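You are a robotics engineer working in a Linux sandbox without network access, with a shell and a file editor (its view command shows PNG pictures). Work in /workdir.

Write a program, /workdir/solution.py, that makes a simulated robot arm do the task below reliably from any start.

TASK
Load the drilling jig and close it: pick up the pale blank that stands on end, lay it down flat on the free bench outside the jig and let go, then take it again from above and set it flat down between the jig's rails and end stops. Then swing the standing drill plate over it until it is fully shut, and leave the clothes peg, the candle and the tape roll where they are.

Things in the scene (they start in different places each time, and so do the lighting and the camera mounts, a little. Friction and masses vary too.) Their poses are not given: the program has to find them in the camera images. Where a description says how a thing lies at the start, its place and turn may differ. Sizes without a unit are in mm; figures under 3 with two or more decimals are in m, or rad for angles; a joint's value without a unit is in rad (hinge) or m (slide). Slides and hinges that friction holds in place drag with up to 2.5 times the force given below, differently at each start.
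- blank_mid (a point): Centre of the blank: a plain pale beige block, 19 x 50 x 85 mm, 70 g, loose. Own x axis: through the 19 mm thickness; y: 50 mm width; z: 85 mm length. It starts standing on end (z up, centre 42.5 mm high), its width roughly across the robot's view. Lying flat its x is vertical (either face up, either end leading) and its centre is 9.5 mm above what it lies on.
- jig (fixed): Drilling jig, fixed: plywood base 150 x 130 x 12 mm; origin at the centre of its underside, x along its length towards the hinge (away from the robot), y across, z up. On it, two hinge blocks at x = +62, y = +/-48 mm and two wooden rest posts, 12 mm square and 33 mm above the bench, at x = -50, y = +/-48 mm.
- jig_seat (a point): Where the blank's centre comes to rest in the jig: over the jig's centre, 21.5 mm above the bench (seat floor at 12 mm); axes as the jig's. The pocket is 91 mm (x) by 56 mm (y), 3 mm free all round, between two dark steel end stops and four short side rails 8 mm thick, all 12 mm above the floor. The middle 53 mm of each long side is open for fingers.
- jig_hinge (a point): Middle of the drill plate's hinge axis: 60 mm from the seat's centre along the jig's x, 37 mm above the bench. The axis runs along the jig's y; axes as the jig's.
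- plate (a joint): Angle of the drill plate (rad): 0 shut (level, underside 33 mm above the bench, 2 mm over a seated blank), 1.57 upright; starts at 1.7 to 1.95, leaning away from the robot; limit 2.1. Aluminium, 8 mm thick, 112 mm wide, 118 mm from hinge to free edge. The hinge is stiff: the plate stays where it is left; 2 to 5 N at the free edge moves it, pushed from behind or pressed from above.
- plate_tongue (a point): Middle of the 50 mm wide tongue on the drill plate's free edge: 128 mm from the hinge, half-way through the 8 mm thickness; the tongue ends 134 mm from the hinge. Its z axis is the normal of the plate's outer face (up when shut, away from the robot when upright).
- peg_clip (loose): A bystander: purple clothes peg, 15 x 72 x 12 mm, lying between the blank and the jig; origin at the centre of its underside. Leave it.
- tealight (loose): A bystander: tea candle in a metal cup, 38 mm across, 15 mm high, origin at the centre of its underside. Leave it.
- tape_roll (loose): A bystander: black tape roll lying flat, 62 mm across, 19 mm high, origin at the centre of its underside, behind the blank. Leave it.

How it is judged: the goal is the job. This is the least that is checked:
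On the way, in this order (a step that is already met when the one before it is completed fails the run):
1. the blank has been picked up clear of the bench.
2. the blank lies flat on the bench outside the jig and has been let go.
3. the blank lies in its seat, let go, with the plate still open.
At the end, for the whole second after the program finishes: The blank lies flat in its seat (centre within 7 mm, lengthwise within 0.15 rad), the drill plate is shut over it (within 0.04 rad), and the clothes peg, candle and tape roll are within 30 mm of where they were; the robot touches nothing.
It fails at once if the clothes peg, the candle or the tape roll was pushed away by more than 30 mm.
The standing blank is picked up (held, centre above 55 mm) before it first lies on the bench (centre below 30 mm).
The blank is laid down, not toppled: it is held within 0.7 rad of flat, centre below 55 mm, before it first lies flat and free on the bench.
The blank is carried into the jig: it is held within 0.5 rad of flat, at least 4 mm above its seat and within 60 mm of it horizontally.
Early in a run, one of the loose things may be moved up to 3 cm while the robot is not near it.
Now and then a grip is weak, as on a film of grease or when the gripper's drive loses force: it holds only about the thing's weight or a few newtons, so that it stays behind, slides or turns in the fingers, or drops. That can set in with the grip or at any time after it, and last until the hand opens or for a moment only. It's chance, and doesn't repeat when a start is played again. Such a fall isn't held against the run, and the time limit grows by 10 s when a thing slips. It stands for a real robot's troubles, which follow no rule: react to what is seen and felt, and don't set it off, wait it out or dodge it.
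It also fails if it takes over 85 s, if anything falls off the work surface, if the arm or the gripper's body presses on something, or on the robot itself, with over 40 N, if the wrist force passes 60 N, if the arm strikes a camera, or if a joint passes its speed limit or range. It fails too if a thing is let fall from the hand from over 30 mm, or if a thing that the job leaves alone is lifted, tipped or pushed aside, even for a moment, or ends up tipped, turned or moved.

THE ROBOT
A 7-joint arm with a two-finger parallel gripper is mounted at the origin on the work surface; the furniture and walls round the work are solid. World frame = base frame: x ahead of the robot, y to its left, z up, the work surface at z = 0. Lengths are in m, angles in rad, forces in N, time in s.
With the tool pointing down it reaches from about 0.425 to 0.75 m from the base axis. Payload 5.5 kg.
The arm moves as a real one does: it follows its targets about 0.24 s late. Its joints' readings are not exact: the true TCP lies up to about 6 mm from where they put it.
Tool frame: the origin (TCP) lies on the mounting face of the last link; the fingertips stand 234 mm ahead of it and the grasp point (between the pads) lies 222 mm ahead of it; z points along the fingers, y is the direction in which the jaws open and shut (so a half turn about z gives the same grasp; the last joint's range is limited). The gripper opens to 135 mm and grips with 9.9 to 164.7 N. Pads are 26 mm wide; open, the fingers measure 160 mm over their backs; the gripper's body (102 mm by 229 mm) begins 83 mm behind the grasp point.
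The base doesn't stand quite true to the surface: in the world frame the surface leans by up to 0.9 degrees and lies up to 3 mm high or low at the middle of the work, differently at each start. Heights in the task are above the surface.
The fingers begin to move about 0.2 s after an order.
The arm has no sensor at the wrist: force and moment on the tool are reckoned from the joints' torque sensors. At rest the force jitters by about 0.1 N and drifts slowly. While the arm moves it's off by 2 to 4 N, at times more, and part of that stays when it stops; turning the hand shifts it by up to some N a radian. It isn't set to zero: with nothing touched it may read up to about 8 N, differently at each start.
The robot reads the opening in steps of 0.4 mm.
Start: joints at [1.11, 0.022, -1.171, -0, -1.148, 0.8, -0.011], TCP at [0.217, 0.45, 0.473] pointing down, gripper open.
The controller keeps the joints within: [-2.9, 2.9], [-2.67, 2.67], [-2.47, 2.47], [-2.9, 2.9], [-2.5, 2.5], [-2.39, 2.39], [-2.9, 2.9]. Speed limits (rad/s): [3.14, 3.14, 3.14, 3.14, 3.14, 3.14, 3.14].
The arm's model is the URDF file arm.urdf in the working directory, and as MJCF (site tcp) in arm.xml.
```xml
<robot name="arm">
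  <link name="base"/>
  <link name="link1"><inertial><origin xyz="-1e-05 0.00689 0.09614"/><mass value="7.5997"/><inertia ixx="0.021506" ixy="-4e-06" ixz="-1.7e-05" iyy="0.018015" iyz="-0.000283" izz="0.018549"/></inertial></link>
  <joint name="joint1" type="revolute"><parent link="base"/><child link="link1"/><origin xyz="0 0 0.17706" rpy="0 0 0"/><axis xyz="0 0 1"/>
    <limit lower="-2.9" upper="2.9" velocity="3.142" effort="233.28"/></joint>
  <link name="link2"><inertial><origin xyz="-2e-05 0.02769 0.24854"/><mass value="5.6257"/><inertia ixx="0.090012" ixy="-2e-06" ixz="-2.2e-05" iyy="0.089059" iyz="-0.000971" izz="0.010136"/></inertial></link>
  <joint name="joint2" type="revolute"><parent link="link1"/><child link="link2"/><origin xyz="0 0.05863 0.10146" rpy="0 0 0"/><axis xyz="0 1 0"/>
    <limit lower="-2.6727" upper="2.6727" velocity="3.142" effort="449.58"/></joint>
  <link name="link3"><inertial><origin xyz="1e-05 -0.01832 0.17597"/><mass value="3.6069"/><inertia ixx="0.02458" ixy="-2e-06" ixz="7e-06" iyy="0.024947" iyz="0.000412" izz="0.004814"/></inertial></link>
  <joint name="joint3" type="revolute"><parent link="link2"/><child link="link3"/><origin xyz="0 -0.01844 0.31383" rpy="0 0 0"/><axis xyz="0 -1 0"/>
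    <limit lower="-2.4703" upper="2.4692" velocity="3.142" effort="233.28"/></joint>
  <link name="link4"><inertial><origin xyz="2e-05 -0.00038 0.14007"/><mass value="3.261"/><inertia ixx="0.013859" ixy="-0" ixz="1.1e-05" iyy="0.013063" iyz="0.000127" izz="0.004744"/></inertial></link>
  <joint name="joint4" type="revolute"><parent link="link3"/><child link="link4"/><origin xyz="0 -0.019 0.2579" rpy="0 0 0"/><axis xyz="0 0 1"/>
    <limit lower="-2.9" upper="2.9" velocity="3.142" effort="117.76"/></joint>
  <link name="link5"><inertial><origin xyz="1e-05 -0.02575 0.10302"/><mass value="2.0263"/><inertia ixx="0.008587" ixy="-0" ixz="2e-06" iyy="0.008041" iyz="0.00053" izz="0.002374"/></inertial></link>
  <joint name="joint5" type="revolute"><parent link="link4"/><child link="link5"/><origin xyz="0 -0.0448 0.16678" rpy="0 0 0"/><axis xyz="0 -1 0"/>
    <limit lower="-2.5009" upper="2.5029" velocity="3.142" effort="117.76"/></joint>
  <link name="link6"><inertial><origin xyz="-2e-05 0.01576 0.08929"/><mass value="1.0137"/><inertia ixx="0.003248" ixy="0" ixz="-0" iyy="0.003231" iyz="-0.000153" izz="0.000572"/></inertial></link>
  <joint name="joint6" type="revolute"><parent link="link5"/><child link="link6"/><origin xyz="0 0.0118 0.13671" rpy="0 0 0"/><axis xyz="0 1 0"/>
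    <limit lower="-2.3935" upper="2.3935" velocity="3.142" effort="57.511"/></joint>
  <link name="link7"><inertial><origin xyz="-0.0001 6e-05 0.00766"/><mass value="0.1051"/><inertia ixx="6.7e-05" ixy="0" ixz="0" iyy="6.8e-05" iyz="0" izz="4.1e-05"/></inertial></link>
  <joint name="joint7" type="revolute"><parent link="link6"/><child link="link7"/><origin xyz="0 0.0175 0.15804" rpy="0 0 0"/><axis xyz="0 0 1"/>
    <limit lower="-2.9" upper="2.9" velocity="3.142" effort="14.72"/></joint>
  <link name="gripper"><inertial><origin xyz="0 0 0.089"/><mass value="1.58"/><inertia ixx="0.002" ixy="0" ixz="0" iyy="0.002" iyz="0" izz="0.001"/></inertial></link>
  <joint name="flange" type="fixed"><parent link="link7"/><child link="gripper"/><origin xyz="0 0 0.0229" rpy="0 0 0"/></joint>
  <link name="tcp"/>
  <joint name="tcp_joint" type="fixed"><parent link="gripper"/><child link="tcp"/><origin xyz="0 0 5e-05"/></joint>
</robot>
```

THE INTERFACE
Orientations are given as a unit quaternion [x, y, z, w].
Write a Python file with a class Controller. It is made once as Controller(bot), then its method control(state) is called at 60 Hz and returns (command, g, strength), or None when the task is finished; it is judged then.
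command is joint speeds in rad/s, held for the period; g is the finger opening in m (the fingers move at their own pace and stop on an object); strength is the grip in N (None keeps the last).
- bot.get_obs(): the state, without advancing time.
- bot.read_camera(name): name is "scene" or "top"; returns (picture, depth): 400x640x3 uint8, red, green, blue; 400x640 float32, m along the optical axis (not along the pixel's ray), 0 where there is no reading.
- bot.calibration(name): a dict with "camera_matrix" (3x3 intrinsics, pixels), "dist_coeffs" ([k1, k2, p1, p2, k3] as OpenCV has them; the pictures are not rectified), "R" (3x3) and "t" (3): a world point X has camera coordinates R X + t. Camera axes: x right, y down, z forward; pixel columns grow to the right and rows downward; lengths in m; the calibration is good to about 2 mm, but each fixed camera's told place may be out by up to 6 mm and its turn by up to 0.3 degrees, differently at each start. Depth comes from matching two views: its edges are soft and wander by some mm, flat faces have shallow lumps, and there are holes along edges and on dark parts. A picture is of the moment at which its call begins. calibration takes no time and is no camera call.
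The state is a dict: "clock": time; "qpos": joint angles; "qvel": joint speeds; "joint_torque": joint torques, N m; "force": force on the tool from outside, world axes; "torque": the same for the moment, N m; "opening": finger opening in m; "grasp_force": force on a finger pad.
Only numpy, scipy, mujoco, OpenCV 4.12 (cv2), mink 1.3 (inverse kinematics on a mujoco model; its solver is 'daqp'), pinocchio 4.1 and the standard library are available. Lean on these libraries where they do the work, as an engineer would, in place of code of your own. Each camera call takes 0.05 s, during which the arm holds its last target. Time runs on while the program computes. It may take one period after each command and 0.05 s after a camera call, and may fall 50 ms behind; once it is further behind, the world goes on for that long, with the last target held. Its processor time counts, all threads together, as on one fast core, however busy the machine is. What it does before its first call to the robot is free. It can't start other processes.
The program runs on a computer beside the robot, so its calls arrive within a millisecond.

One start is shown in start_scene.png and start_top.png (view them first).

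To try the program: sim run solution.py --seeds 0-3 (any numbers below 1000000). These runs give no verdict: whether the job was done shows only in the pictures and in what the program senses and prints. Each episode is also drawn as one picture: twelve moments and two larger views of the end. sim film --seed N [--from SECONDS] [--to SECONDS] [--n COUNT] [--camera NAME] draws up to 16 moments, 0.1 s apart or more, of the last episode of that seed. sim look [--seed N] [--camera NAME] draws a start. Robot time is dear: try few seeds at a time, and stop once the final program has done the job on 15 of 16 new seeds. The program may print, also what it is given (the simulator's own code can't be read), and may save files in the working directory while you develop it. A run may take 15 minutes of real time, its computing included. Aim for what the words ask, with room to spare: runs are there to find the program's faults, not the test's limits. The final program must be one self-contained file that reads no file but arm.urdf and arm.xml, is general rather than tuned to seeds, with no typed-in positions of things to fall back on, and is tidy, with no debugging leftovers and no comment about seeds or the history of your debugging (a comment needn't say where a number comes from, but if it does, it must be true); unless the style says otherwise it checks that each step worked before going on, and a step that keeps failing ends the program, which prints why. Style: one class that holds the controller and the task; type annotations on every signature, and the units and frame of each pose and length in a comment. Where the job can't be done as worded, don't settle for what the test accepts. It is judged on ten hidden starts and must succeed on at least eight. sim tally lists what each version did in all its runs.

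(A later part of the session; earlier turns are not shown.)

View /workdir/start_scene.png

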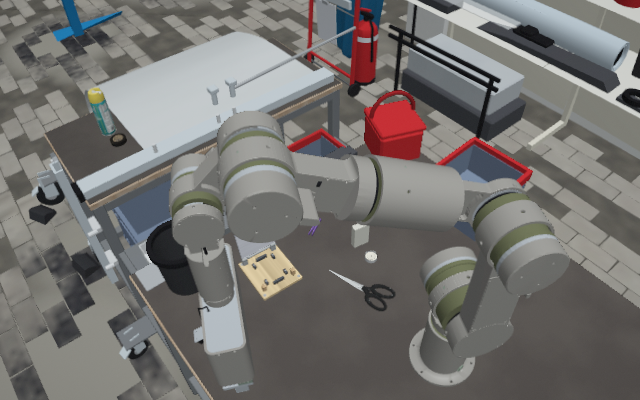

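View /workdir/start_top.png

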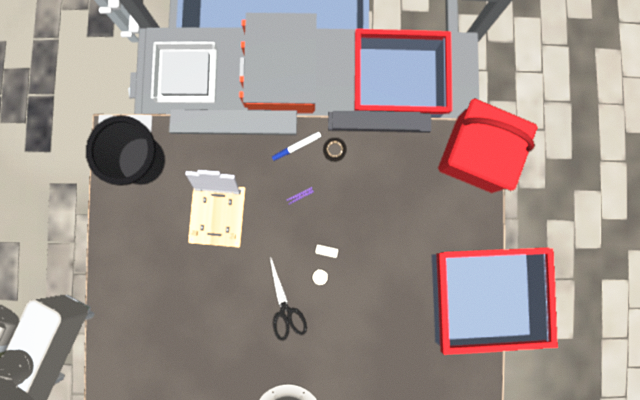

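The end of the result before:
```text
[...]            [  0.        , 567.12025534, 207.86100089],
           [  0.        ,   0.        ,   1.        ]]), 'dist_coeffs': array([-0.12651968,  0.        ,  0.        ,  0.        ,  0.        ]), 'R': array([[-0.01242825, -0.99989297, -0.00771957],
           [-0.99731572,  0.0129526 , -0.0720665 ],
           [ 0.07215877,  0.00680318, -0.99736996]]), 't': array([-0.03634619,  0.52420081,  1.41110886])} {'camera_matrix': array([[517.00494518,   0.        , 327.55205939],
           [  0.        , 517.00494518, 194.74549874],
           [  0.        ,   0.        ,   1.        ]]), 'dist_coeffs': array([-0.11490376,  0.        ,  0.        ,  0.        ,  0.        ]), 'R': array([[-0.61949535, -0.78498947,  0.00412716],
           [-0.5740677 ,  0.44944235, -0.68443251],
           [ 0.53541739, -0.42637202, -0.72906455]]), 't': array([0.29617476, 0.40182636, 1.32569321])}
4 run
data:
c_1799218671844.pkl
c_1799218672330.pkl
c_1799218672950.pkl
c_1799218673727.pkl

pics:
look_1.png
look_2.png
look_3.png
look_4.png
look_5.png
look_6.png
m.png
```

```bash
cd /workdir; cat > an.py <<'E'
import numpy as np,pickle,glob,cv2
def cloud(cal,D):
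    v,u=np.mgrid[:400,:640]
    n=cv2.undistortPointsIter(np.stack([u,v],-1).reshape(-1,1,2).astype(np.float64),cal['camera_matrix'],cal['dist_coeffs'],None,None,(3,20,1e-9)).reshape(400,640,2)
    r=np.dstack([n,np.ones((400,640))])
    return (r*D[...,None]-cal['t'])@cal['R']
def load(): return [pickle.load(open(f,'rb')) for f in sorted(glob.glob('data/c_*.pkl'))]
if __name__=='__main__':
  rows=[]
  for d in load()[:2]:
    im,D=d['top'][0]
    P=cloud(d['top_cal'],D)
    Ds=np.array([x[1] for x in d['top']]); print('temporal',np.median(Ds.std(0)[150:350,150:400]))
    m=np.zeros(D.shape,bool);m[150:370,110:430]=1;m&=abs(P[...,2])<.025
    for i in range(4):
        A=np.c_[P[m][:,:2],np.ones(m.sum())];c=np.linalg.lstsq(A,P[m][:,2],rcond=None)[0]
        h=P[...,2]-P[...,:2]@c[:2]-c[2]; m&=abs(h)<.006
    print(c,h[m].std())
    hv=cv2.applyColorMap(np.clip((h+.01)/.06*255,0,255).astype(np.uint8),cv2.COLORMAP_TURBO);hv[D==0]=0
    f=lambda a:cv2.resize(a[125:295,165:410],None,fx=4,fy=4,interpolation=cv2.INTER_NEAREST)
    rows.append(np.hstack([f(im[...,::-1]),f(hv)]))
    for px in [(95,120),(500,120),(95,390),(500,390),(300,125),(450,250),(450,340),(155,150),(455,150),(300,80),(230,120),(380,120),(400,40),(280,260),(290,335),(490,150),(95,150)]: print(px,P[px[1],px[0]].round(3))
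  cv2.imwrite('pics/m.png',np.vstack(rows))
E
python3 an.py
```

View /workdir/pics/m.png

```text
temporal 0.0028466168
[ 0.01406248  0.00084805 -0.00593236] 0.002883290397850224
(95, 120) [ 0.958  0.871 -0.798]
(500, 120) [ 0.697 -0.451  0.231]
(95, 390) [-0.14   0.862 -0.796]
(500, 390) [ 0.048 -0.511 -0.013]
(300, 125) [ 0.735 -0.004  0.025]
(450, 250) [ 0.413 -0.356  0.117]
(450, 340) [ 0.185 -0.377  0.005]
(155, 150) [0.679 0.373 0.014]
(455, 150) [ 0.655 -0.381  0.092]
(300, 80) [ 0.891 -0.001 -0.099]
(230, 120) [0.753 0.177 0.018]
(380, 120) [ 0.743 -0.206  0.036]
(400, 40) [ 1.027 -0.293 -0.156]
(280, 260) [ 0.393  0.052 -0.001]
(290, 335) [0.203 0.028 0.   ]
(490, 150) [ 0.645 -0.451  0.148]
(95, 150) [ 0.823  0.847 -0.75 ]
temporal 0.0027997
[-0.01206009  0.00372143 -0.00077876] 0.0028463390925149924
(95, 120) [ 0.458 -0.037  1.426]
(500, 120) [ 0.698 -0.47   0.161]
(95, 390) [ 0.458 -0.037  1.426]
(500, 390) [ 0.036 -0.509  0.001]
(300, 125) [ 0.725 -0.01  -0.015]
(450, 250) [ 0.458 -0.037  1.426]
(450, 340) [ 0.191 -0.354  0.106]
(155, 150) [0.643 0.316 0.162]
(455, 150) [ 0.633 -0.368  0.142]
(300, 80) [ 0.872 -0.01  -0.124]
(230, 120) [0.737 0.166 0.01 ]
(380, 120) [ 0.727 -0.21   0.026]
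(400, 40) [ 1.022 -0.311 -0.239]
(280, 260) [ 0.382  0.047 -0.006]
(290, 335) [ 0.192  0.025 -0.003]
(490, 150) [ 0.632 -0.451  0.141]
(95, 150) [0.647 0.456 0.163]
```

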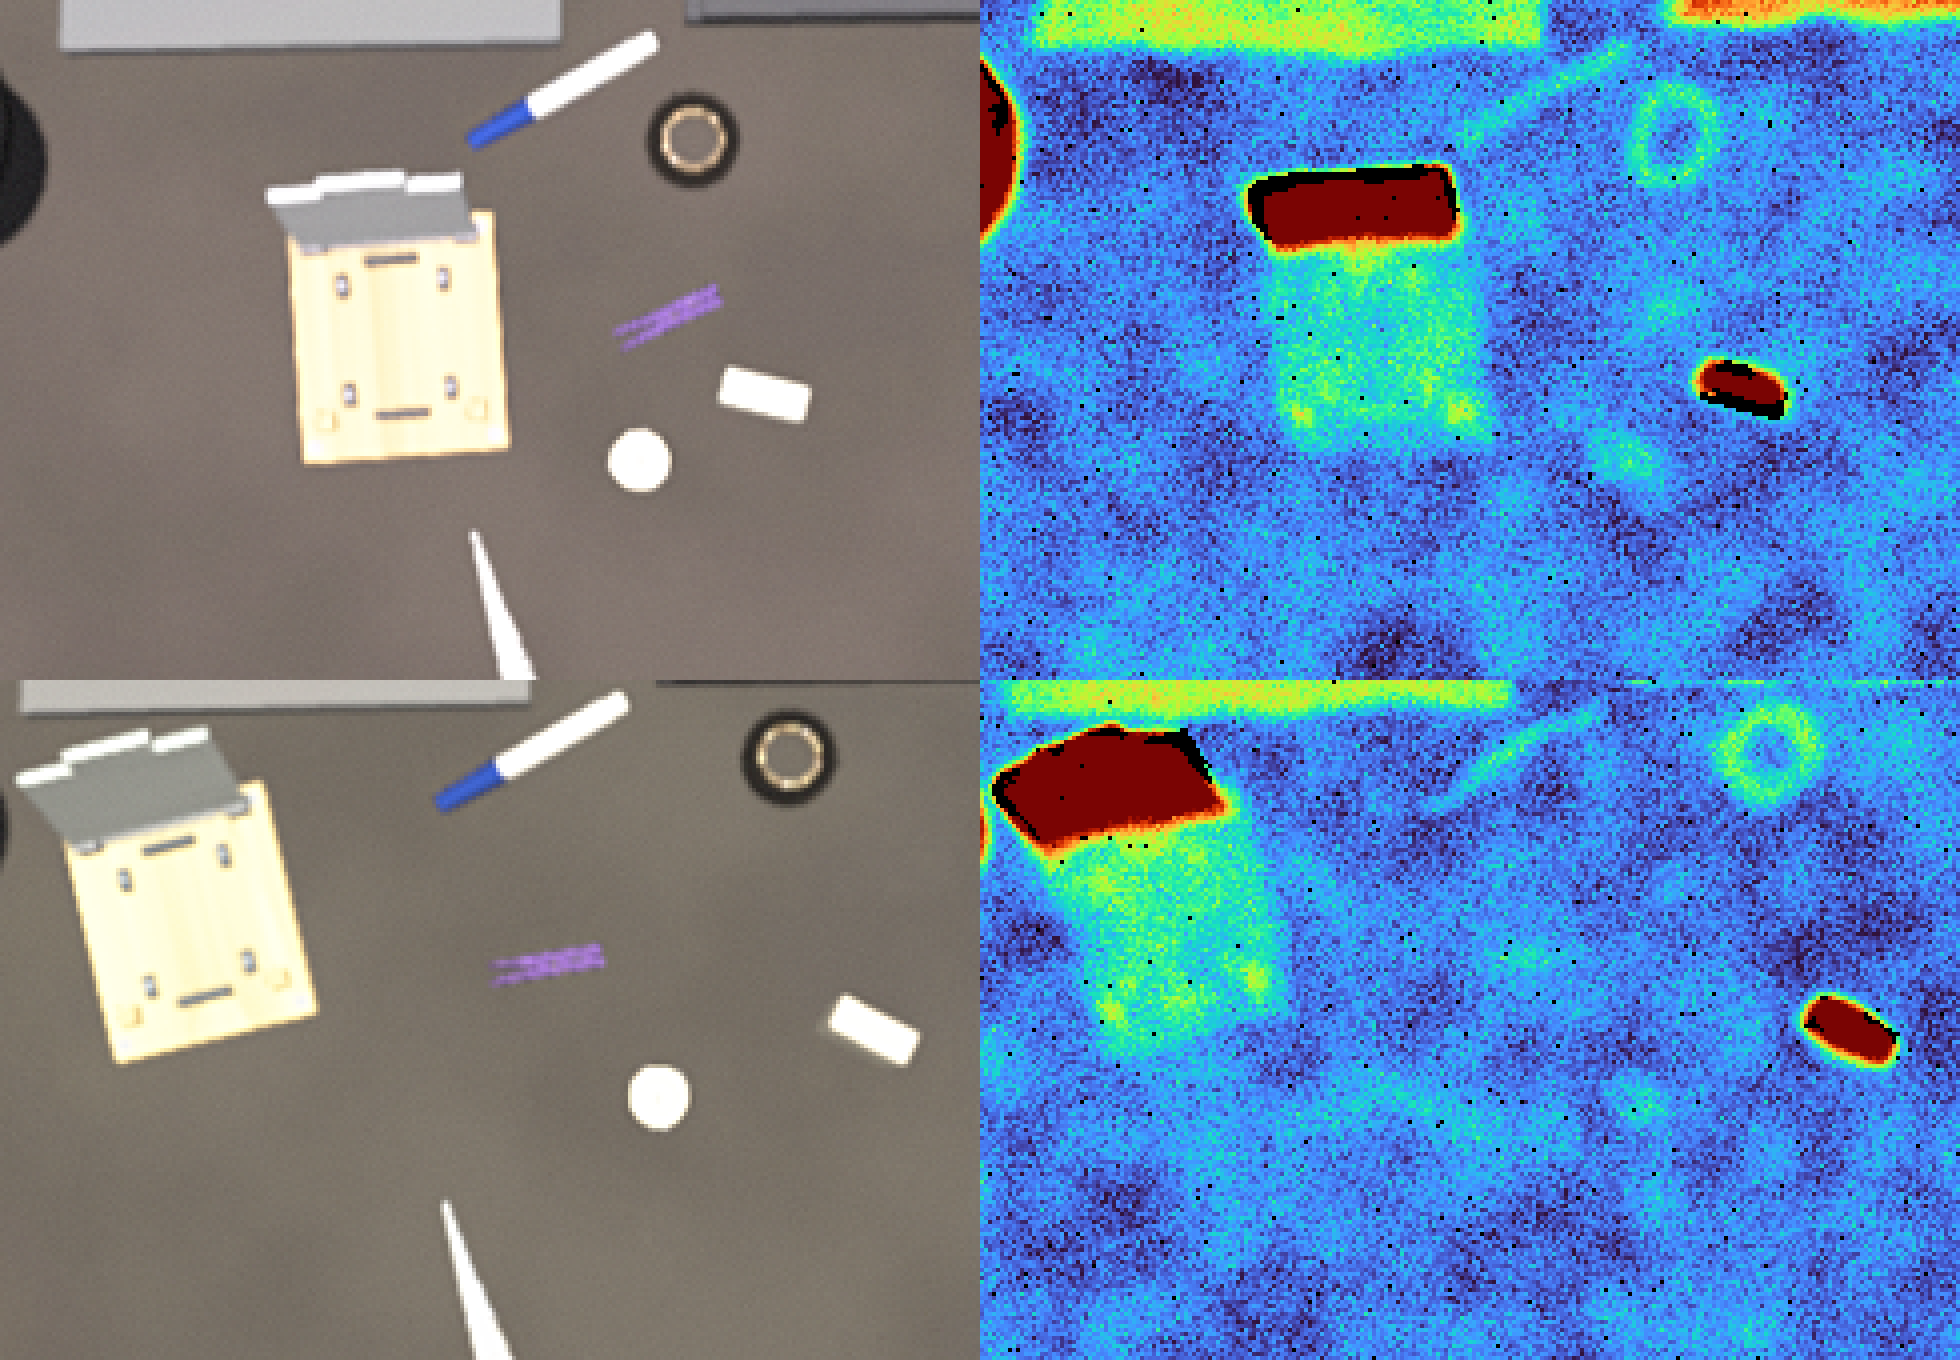

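```bash
cd /workdir; for s in $(seq 7 30); do sim look --seed $s --camera top >/dev/null; done; python3 -c "
import cv2,numpy as np
from an import *
im=[cv2.imread(f'pics/look_{i}.png')[90:350,80:520] for i in range(7,31)]
cv2.imwrite('pics/m.png',np.vstack([np.hstack(im[i:i+4]) for i in range(0,24,4)]))
d=load()[0]
o=[]
for c in('top','scene'):
  im,D=d[c][0];cal=d[c+'_cal'];print(-cal['t']@cal['R'])
  P=cloud(cal,D);hv=cv2.applyColorMap(np.clip((P[...,2]+.05)/.4*255,0,255).astype(np.uint8),cv2.COLORMAP_TURBO);hv[D==0]=0
  o.append(np.hstack([im[...,::-1],hv]))
cv2.imwrite('pics/m2.png',cv2.resize(np.vstack(o),None,fx=1.5,fy=1.5))
"
```

View /workdir/pics/m.png

View /workdir/pics/m2.png

```text
[ 0.4205181  -0.05273209  1.44489432]
[-0.29564478  0.61713479  1.24031658]
```

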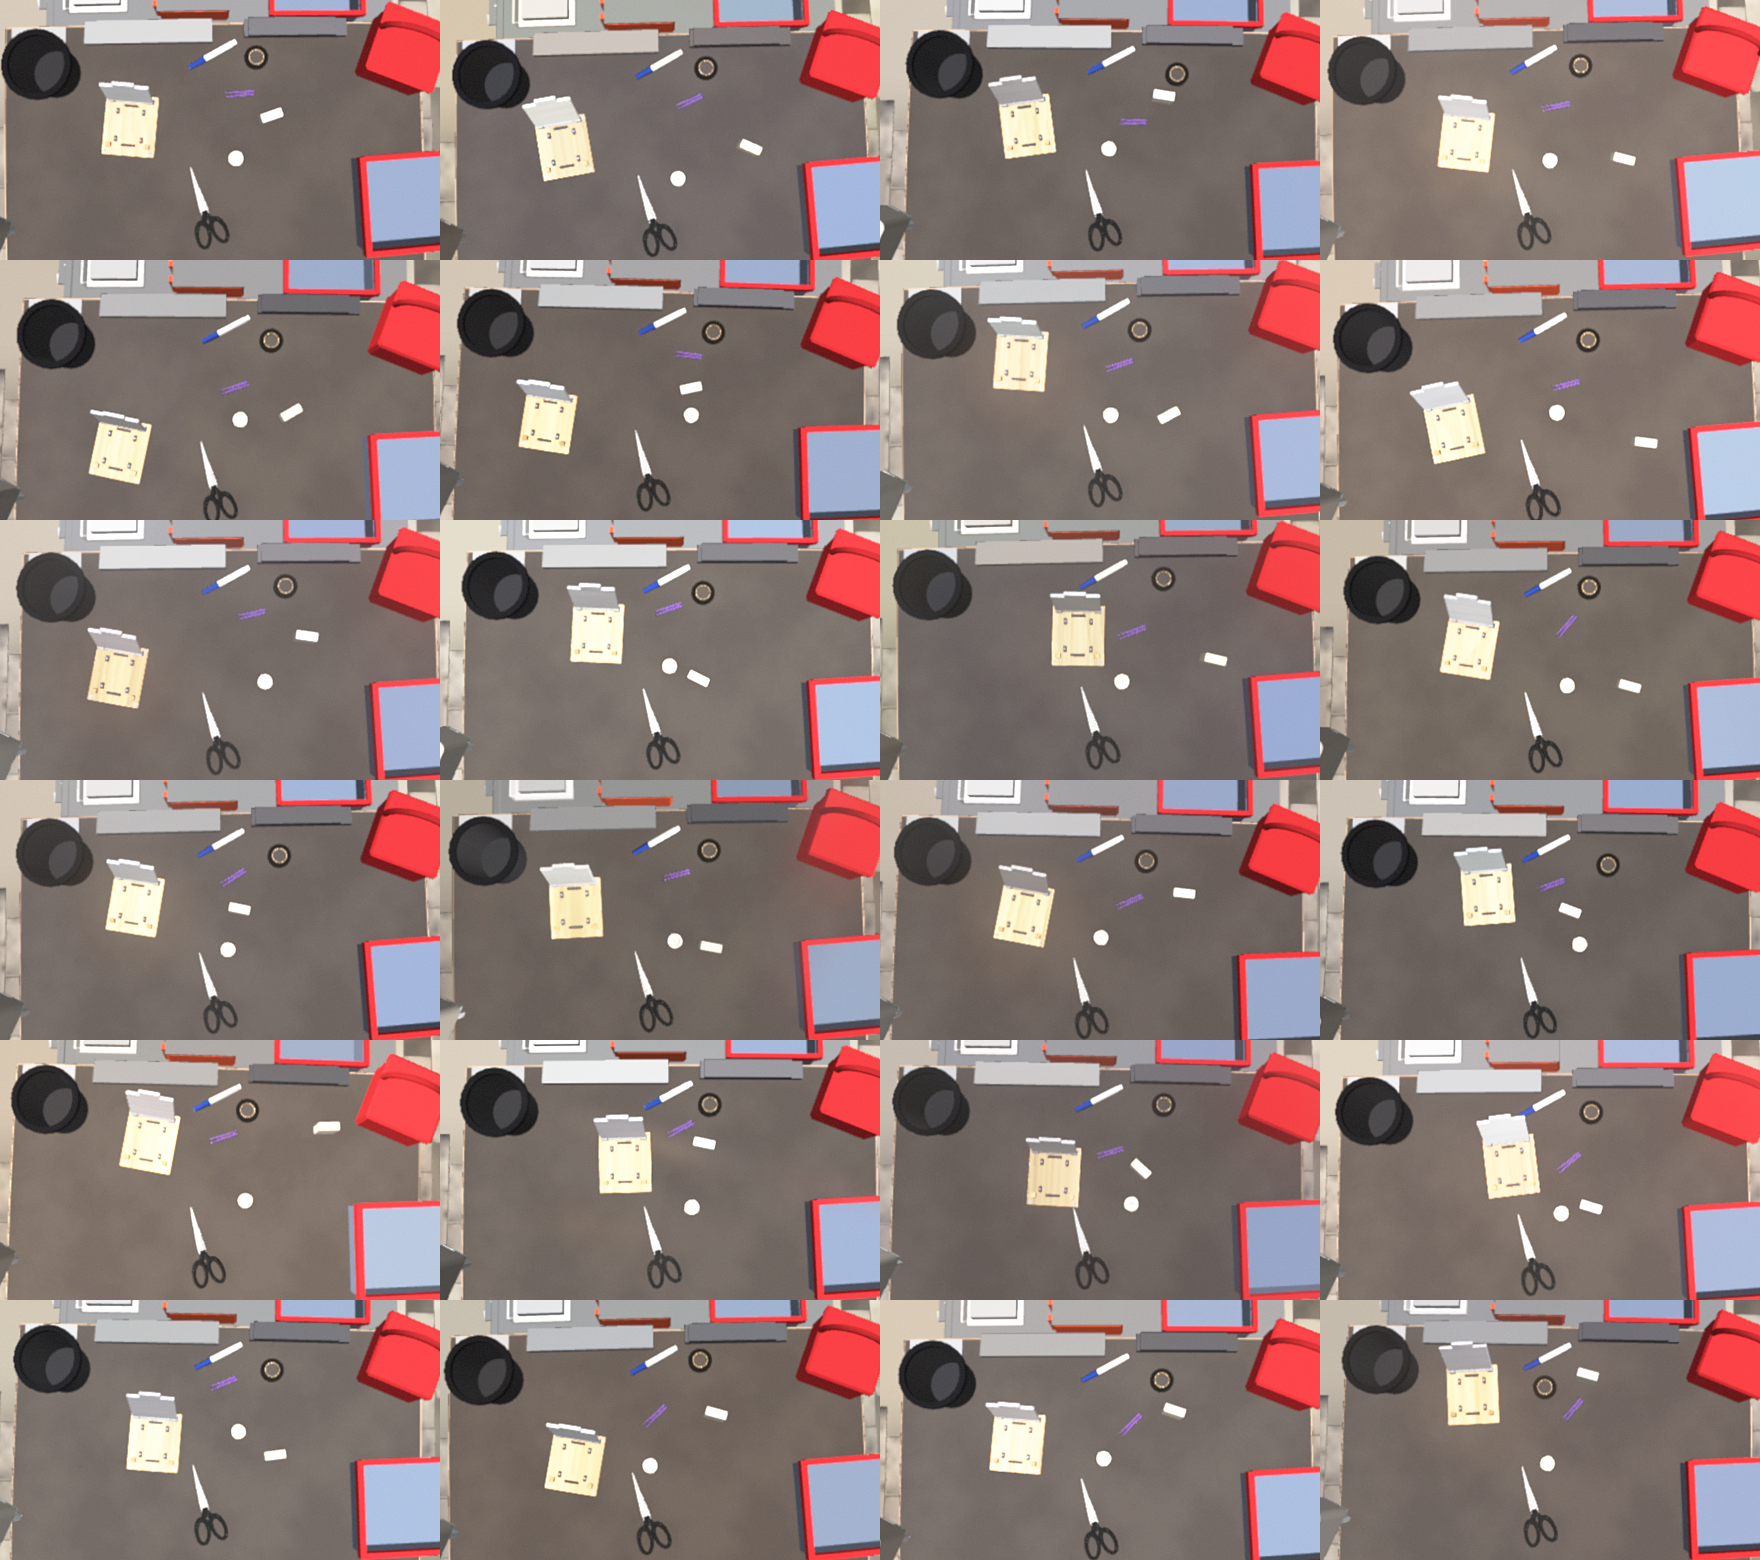

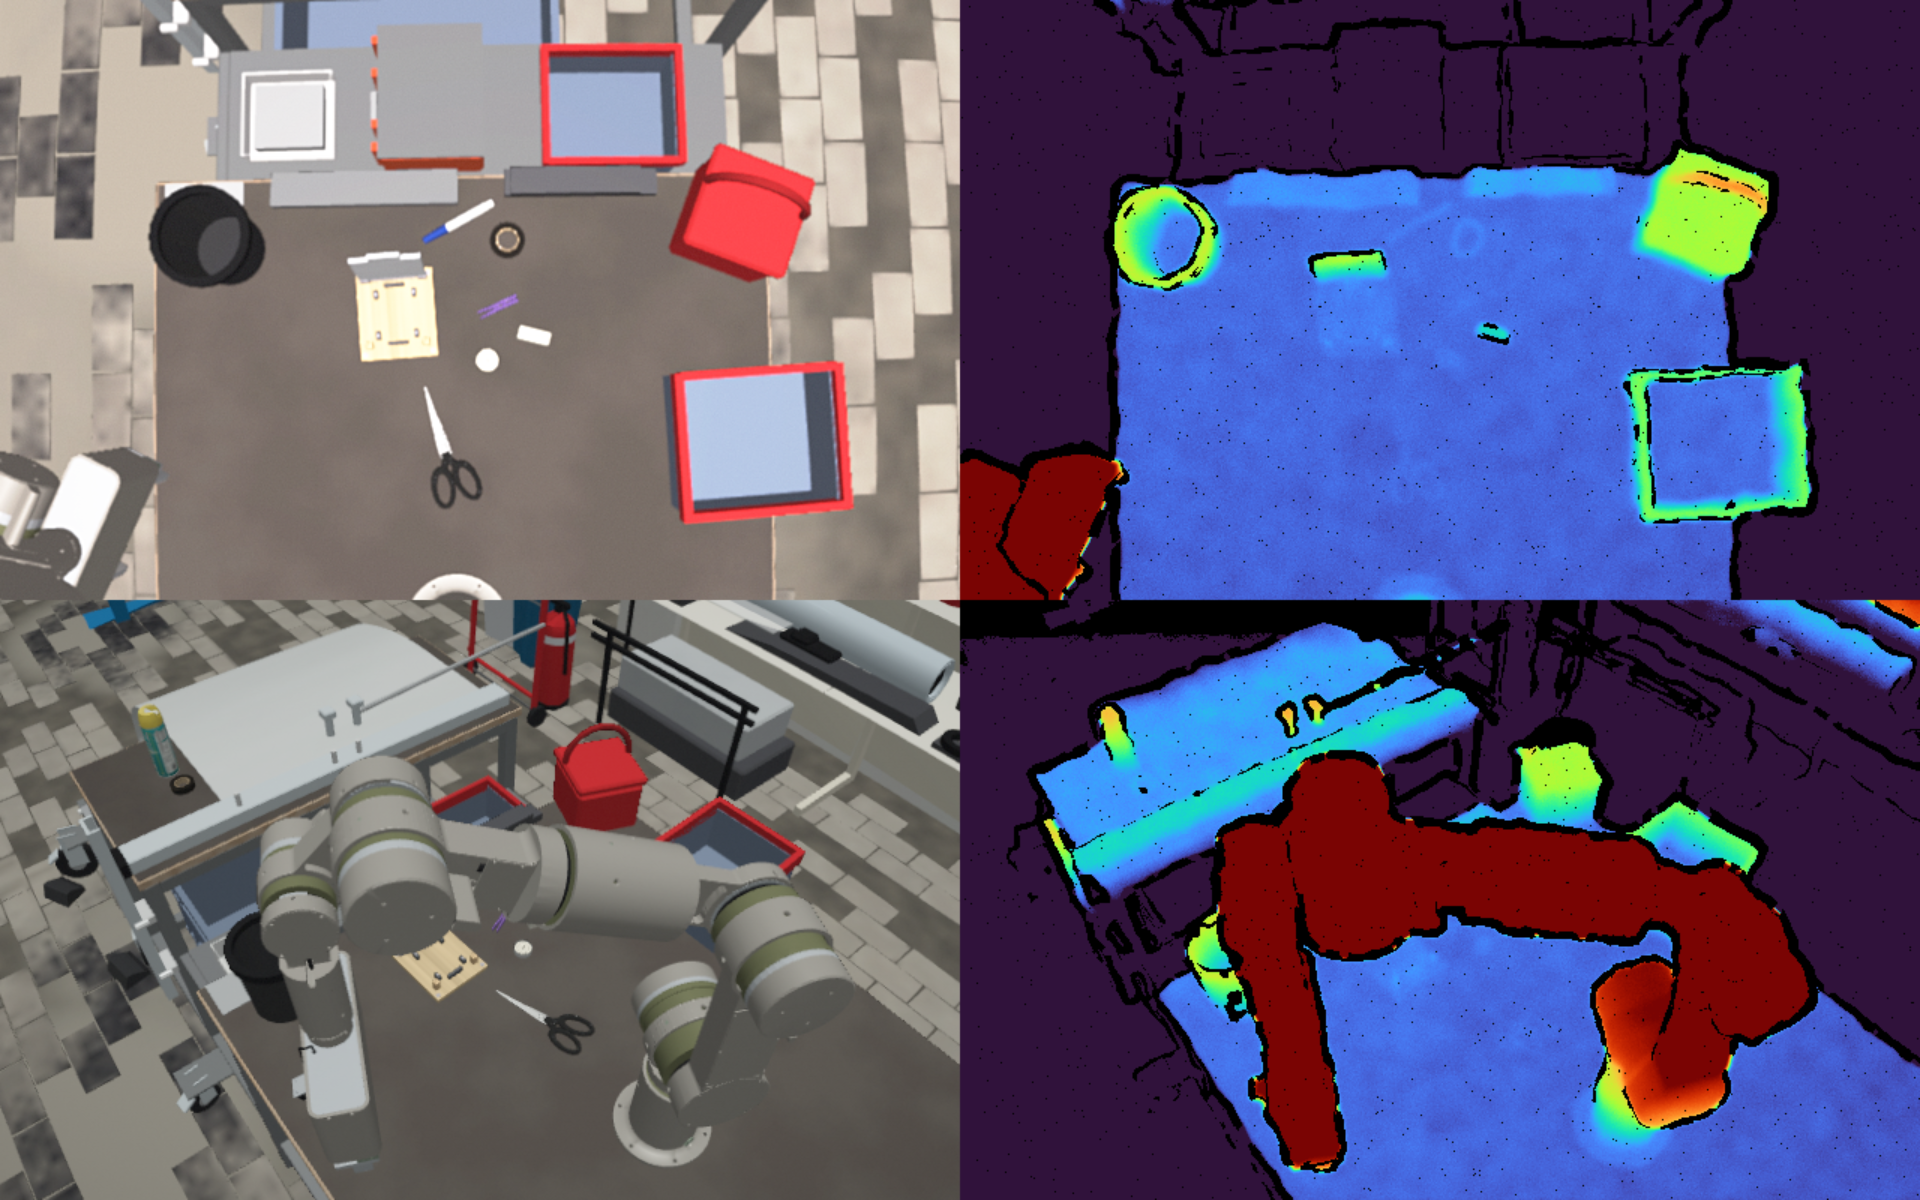

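```bash
cd /workdir; cat > an2.py <<'E'
from an import *
o=[]
for d in load():
    im,D=d['top'][0];cal=d['top_cal']
    im=np.mean([x[0] for x in d['top']],0).astype(np.uint8)
    P=cloud(cal,D)
    f=im.astype(int);m=((f[...,0]>200)&(f[...,0]-f[...,2]>20)&(f[...,1]>170)).astype(np.uint8);m[:130]=0;m[:,:150]=0;m[:,400:]=0
    n,l,s,c=cv2.connectedComponentsWithStats(m);k=1+s[1:,4].argmax();u,v=c[k].astype(int)
    print(np.median(im[l==k],0),np.median(im[260:300,330:420].reshape(-1,3),0),P[v,u])
    o.append(cv2.resize(im[v-55:v+42,u-40:u+40,::-1],None,fx=6,fy=6,interpolation=cv2.INTER_CUBIC))
cv2.imwrite('pics/m.png',np.hstack(o))
for i in range(1,31):
    im=cv2.imread(f'pics/look_{i}.png')[...,::-1][140:300,160:430];f=im.astype(int)
    m=(f[...,0]>200)&(f[...,0]-f[...,2]>20)&(f[...,1]>170)
    w=cv2.erode((f[:,150:,2]>190).astype(np.uint8),np.ones((4,4)))>0
    print(i,np.median(im[m],0),np.percentile(im[m][:,2],90),np.median(im.reshape(-1,3),0),np.percentile(im[:,150:][w],15,axis=0))
E
python3 an2.py
cat > kin.py <<'E'
import mujoco,mink,numpy as np,time
from scipy.spatial.transform import Rotation as Ro
m=mujoco.MjModel.from_xml_path('arm.xml');c=mink.Configuration(m)
ft=mink.FrameTask('tcp','site',position_cost=30,orientation_cost=10,lm_damping=1e-3)
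pt=mink.PostureTask(m,cost=np.array([.2,.3,1.5,1,1,1,.2])*.02);pt.set_target(np.array([0,.2,-1.2,0,-.9,.7,0]))
lim=[mink.ConfigurationLimit(m,min_distance_from_limits=.15)]
def ik(p,yaw,a):
    R=Ro.from_euler('ZY',[yaw,np.pi-a]).as_matrix()
    ft.set_target(mink.SE3.from_rotation_and_translation(mink.SO3.from_matrix(R),p-R[:,2]*.222))
    c.update(np.array([np.arctan2(p[1],p[0]),.2,-1.2,0,-.9,.8,0]))
    for i in range(40):
        v=mink.solve_ik(c,[ft,pt],1.,'daqp',damping=1e-6,limits=lim);v*=min(1,.4/abs(v).max());c.integrate_inplace(v,1.)
        if abs(v).max()<1e-3:break
    return c.q.round(2),i,np.linalg.norm(ft.compute_error(c)).round(4),np.hypot(*c.data.xpos[6,:2]).round(2),np.linalg.norm(c.data.xpos[6]-c.data.xpos[2]).round(2)
c.update(np.array([1.11,.022,-1.171,0,-1.148,.8,-.011]));print(c.data.site_xmat.reshape(3,3).round(2))
t=time.time()
for r in(.42,.5,.56,.62,.68):
  for a in(-45,-35,40,50):
    for yaw in(0,.7): print(r,a,yaw,*ik(np.array([r,0,.06]),yaw,np.radians(a)))
for r in(.42,.5,.6):
  for yaw in(1.2,1.57):
    for a in(45,-45):print(r,a,yaw,*ik(np.array([r,0,.02]),yaw,np.radians(a)))
for r in(.35,.42,.6,.75):print(r,*ik(np.array([r,0,.02]),0,0),*ik(np.array([r,0,.27]),0,0))
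print(time.time()-t)
E
python3 kin.py
```

View /workdir/pics/m.png

```text
[255. 252. 221.] [129. 116. 110.] [0.51813048 0.0906162  0.00909646]
[255. 253. 220.] [124. 116. 105.] [0.56888423 0.21504824 0.00061206]
[255. 254. 229.] [128. 117. 109.] [0.52426374 0.21726558 0.01803161]
[255. 253. 224.] [128. 117. 108.] [0.54568831 0.17079693 0.00891692]
1 [255. 253. 220.] 230.0 [122. 114. 104.] [255. 255. 253.]
2 [255. 254. 229.] 233.0 [125. 114. 107.] [255. 255. 254.]
3 [255. 252. 221.] 228.0 [127. 115. 108.] [255. 255. 254.]
4 [254. 247. 203.] 212.0 [110. 101.  95.] [255. 255. 253.]
5 [253. 242. 203.] 211.0 [110. 102.  98.] [255. 254. 253.]
6 [249. 228. 184.] 194.0 [113. 103.  98.] [255. 255. 254.]
7 [255. 248. 213.] 223.0 [115. 104.  98.] [255. 255. 253.]
8 [252. 241. 205.] 222.0 [114. 106. 103.] [255. 255. 254.]
9 [254. 247. 209.] 221.0 [112. 103.  98.] [255. 255. 255.]
10 [255. 253. 227.] 232.0 [135. 122. 113.] [255. 255. 254.]
11 [254. 249. 211.] 220.0 [119. 108. 101.] [255. 254. 253.]
12 [254. 248. 204.] 218.0 [112. 102.  95.] [255. 254. 252.]
13 [254. 245. 211.] 223.0 [123. 113. 106.] [255. 255. 254.]
14 [255. 250. 218.] 229.0 [130. 117. 108.] [255. 255. 255.]
15 [251. 233. 188.] 203.0 [121. 110. 105.] [255. 254. 253.]
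16 [255. 253. 227.] 233.0 [125. 115. 109.] [255. 255. 255.]
17 [248. 233. 193.] 205.0 [112. 104. 100.] [254. 254. 251.]
18 [255. 251. 218.] 225.0 [119. 108. 100.] [255. 255. 253.]
19 [255. 253. 225.] 232.0 [119. 109. 104.] [255. 255. 254.]
20 [252. 238. 188.] 202.0 [110. 100.  93.] [253. 251. 246.]
21 [253. 245. 204.] 218.0 [113. 102.  95.] [255. 255. 255.]
22 [254. 249. 216.] 229.0 [108. 100.  95.] [255. 254. 252.]
23 [255. 254. 223.] 232.0 [130. 117. 106.] [255. 255. 252.]
24 [255. 252. 220.] 229.0 [119. 109. 102.] [255. 255. 254.]
25 [244. 223. 181.] 197.0 [110.  99.  95.] [254. 252. 249.]
26 [255. 246. 212.] 221.0 [126. 113. 105.] [255. 255. 254.]
27 [255. 251. 222.] 232.0 [122. 113. 107.] [255. 255. 254.]
28 [255. 247. 202.] 219.0 [115. 103.  95.] [255. 255. 254.]
29 [255. 252. 226.] 233.0 [121. 110. 105.] [255. 255. 254.]
30 [254. 247. 204.] 219.0 [119. 107. 100.] [254. 254. 253.]
[[-0.43 -0.9   0.  ]
 [-0.9   0.43  0.  ]
 [-0.   -0.   -1.  ]]
0.42 -45 0 [-0.01  0.75 -0.92 -0.01 -0.95  1.31 -0.01] 4 0.0 0.71 0.71
0.42 -45 0.7 [ 0.32  0.65 -1.07 -0.31 -1.03  1.11 -0.44] 4 0.0 0.67 0.68
0.42 -35 0 [-0.01  0.56 -1.09 -0.01 -1.03  1.07 -0.01] 4 0.0 0.65 0.66
0.42 -35 0.7 [ 0.28  0.47 -1.21 -0.26 -1.09  0.93 -0.46] 4 0.0 0.62 0.63
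0.42 40 0 [-0.12 -0.64 -2.32  0.11 -2.04 -1.26 -0.17] 7 0.0001 0.16 0.19
0.42 40 0.7 [-0.99 -0.59 -2.29  0.69 -1.35  0.2  -1.75] 9 0.0 0.27 0.27
0.42 50 0 [-0.04 -0.44 -2.32  0.07 -2.19 -1.79 -0.09] 39 0.0601 0.16 0.19
0.42 50 0.7 [-1.24 -0.4  -2.32  0.8  -1.51  0.1  -2.07] 10 0.0 0.26 0.25
0.5 -45 0 [-0.01  0.97 -0.65 -0.01 -0.69  1.62 -0.01] 9 0.0 0.79 0.79
0.5 -45 0.7 [ 0.29  0.85 -0.83 -0.35 -0.82  1.36 -0.51] 5 0.0 0.74 0.75
0.5 -35 0 [-0.01  0.76 -0.84 -0.   -0.83  1.33 -0.01] 5 0.0 0.73 0.74
0.5 -35 0.7 [ 0.25  0.66 -0.98 -0.28 -0.91  1.13 -0.51] 4 0.0 0.69 0.71
0.5 40 0 [-0.05 -0.73 -2.32  0.04 -1.37 -0.51 -0.06] 5 0.0 0.24 0.26
0.5 40 0.7 [-0.78 -0.36 -2.14  0.72 -1.19  0.16 -1.64] 7 0.0 0.34 0.34
0.5 50 0 [ 0.06 -0.4  -2.32 -0.13 -1.91 -1.56  0.16] 9 0.0001 0.19 0.21
0.5 50 0.7 [-0.99 -0.29 -2.24  0.88 -1.24  0.18 -1.93] 10 0.0 0.32 0.31
0.56 -45 0 [-0.01  1.12 -0.52 -0.01 -0.24  2.05 -0.01] 39 0.0087 0.84 0.84
0.56 -45 0.7 [ 0.26  1.02 -0.61 -0.38 -0.61  1.6  -0.56] 14 0.0 0.8 0.81
0.56 -35 0 [-0.01  0.94 -0.61 -0.   -0.62  1.57 -0.01] 11 0.0 0.79 0.8
0.56 -35 0.7 [ 0.23  0.82 -0.79 -0.3  -0.75  1.33 -0.55] 4 0.0 0.75 0.77
0.56 40 0 [-0.03 -0.61 -2.29  0.03 -1.02 -0.25 -0.04] 5 0.0 0.3 0.32
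0.56 40 0.7 [-0.66 -0.19 -2.01  0.72 -1.09  0.16 -1.57] 7 0.0 0.39 0.39
0.56 50 0 [-0.19 -0.52 -2.32  0.31 -1.43 -0.93 -0.4 ] 8 0.0001 0.25 0.25
0.56 50 0.7 [-0.84 -0.15 -2.12  0.92 -1.13  0.16 -1.87] 8 0.0 0.37 0.36
0.62 -45 0 [-0.01  1.64  0.33 -0.01 -0.45  2.16 -0.01] 39 0.047 0.86 0.86
0.62 -45 0.7 [ 0.22  1.17 -0.48 -0.4  -0.13  2.05 -0.59] 39 0.0126 0.85 0.85
0.62 -35 0 [-0.01  1.11 -0.47 -0.   -0.14  2.02 -0.01] 39 0.0102 0.84 0.85
0.62 -35 0.7 [ 0.2   1.01 -0.55 -0.32 -0.52  1.59 -0.59] 21 0.0 0.81 0.82
0.62 40 0 [-0.02 -0.38 -2.14  0.02 -0.92 -0.23 -0.04] 5 0.0 0.36 0.38
0.62 40 0.7 [-0.57 -0.03 -1.87  0.73 -1.01  0.17 -1.51] 7 0.0 0.45 0.45
0.62 50 0 [-0.05 -0.49 -2.32  0.09 -0.95 -0.5  -0.11] 6 0.0 0.31 0.32
0.62 50 0.7 [-0.73 -0.   -1.99  0.95 -1.04  0.16 -1.82] 7 0.0 0.42 0.42
0.68 -45 0 [-0.01  1.49  0.02 -0.01 -0.19  2.24 -0.01] 39 0.0957 0.87 0.88
0.68 -45 0.7 [ 0.18  1.26 -0.4  -0.4   0.1   2.24 -0.6 ] 39 0.0648 0.86 0.86
0.68 -35 0 [-0.01  1.62  0.36 -0.   -0.35  2.12 -0.01] 39 0.0563 0.85 0.86
0.68 -35 0.7 [ 0.16  1.19 -0.39 -0.33 -0.02  2.06 -0.62] 39 0.0188 0.85 0.86
0.68 40 0 [-0.02 -0.18 -1.99  0.02 -0.84 -0.2  -0.03] 5 0.0 0.42 0.44
0.68 40 0.7 [-0.5   0.12 -1.71  0.72 -0.93  0.2  -1.46] 7 0.0 0.51 0.51
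0.68 50 0 [-0.03 -0.29 -2.19  0.07 -0.79 -0.42 -0.09] 6 0.0 0.37 0.38
0.68 50 0.7 [-0.64  0.14 -1.84  0.96 -0.97  0.17 -1.76] 8 0.0 0.48 0.47
0.42 45 1.2 [-0.91  0.06 -1.92  0.65 -1.25  0.38 -2.23] 9 0.0 0.41 0.4
0.42 -45 1.2 [ 0.55  0.52 -1.36 -0.47 -1.13  0.77 -0.65] 4 0.0 0.59 0.6
0.42 45 1.57 [-0.75  0.31 -1.61  0.56 -1.2   0.58 -2.36] 9 0.0 0.5 0.5
0.42 -45 1.57 [ 0.72  0.33 -1.63 -0.57 -1.19  0.54 -0.79] 5 0.0 0.51 0.53
0.5 45 1.2 [-0.78  0.21 -1.75  0.71 -1.16  0.41 -2.13] 8 0.0 0.47 0.47
0.5 -45 1.2 [ 0.49  0.68 -1.15 -0.51 -0.99  0.92 -0.73] 5 0.0 0.66 0.67
0.5 45 1.57 [-0.65  0.47 -1.42  0.61 -1.1   0.66 -2.26] 8 0.0 0.57 0.57
0.5 -45 1.57 [ 0.63  0.48 -1.44 -0.62 -1.09  0.63 -0.88] 5 0.0 0.58 0.59
0.6 45 1.2 [-0.65  0.41 -1.51  0.75 -1.03  0.48 -2.01] 7 0.0 0.56 0.55
0.6 -45 1.2 [ 0.42  0.91 -0.84 -0.56 -0.75  1.19 -0.84] 6 0.0 0.75 0.76
0.6 45 1.57 [-0.56  0.67 -1.15  0.66 -0.94  0.82 -2.15] 8 0.0 0.66 0.66
0.6 -45 1.57 [ 0.53  0.68 -1.18 -0.66 -0.93  0.79 -0.99] 5 0.0 0.67 0.68
0.35 [-0.02 -0.37 -1.98  0.   -1.25  0.28 -0.02] 5 0.0 0.35 0.39 [-0.02 -0.39 -1.47 -0.   -1.28  0.78 -0.02] 4 0.0 0.35 0.53
0.42 [-0.01 -0.15 -1.81  0.   -1.16  0.32 -0.01] 4 0.0 0.42 0.45 [-0.01 -0.21 -1.34 -0.   -1.18  0.83 -0.01] 4 0.0 0.42 0.58
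0.6 [-0.01  0.34 -1.32  0.   -0.92  0.56 -0.01] 3 0.0 0.6 0.62 [-0.01  0.27 -0.93 -0.   -0.84  1.1  -0.01] 4 0.0 0.6 0.72
0.75 [-0.01  0.75 -0.83 -0.   -0.61  0.95 -0.01] 4 0.0 0.75 0.77 [-0.01  0.72 -0.51  0.   -0.21  1.69 -0.01] 39 0.0063 0.74 0.84
0.15967798233032227
```

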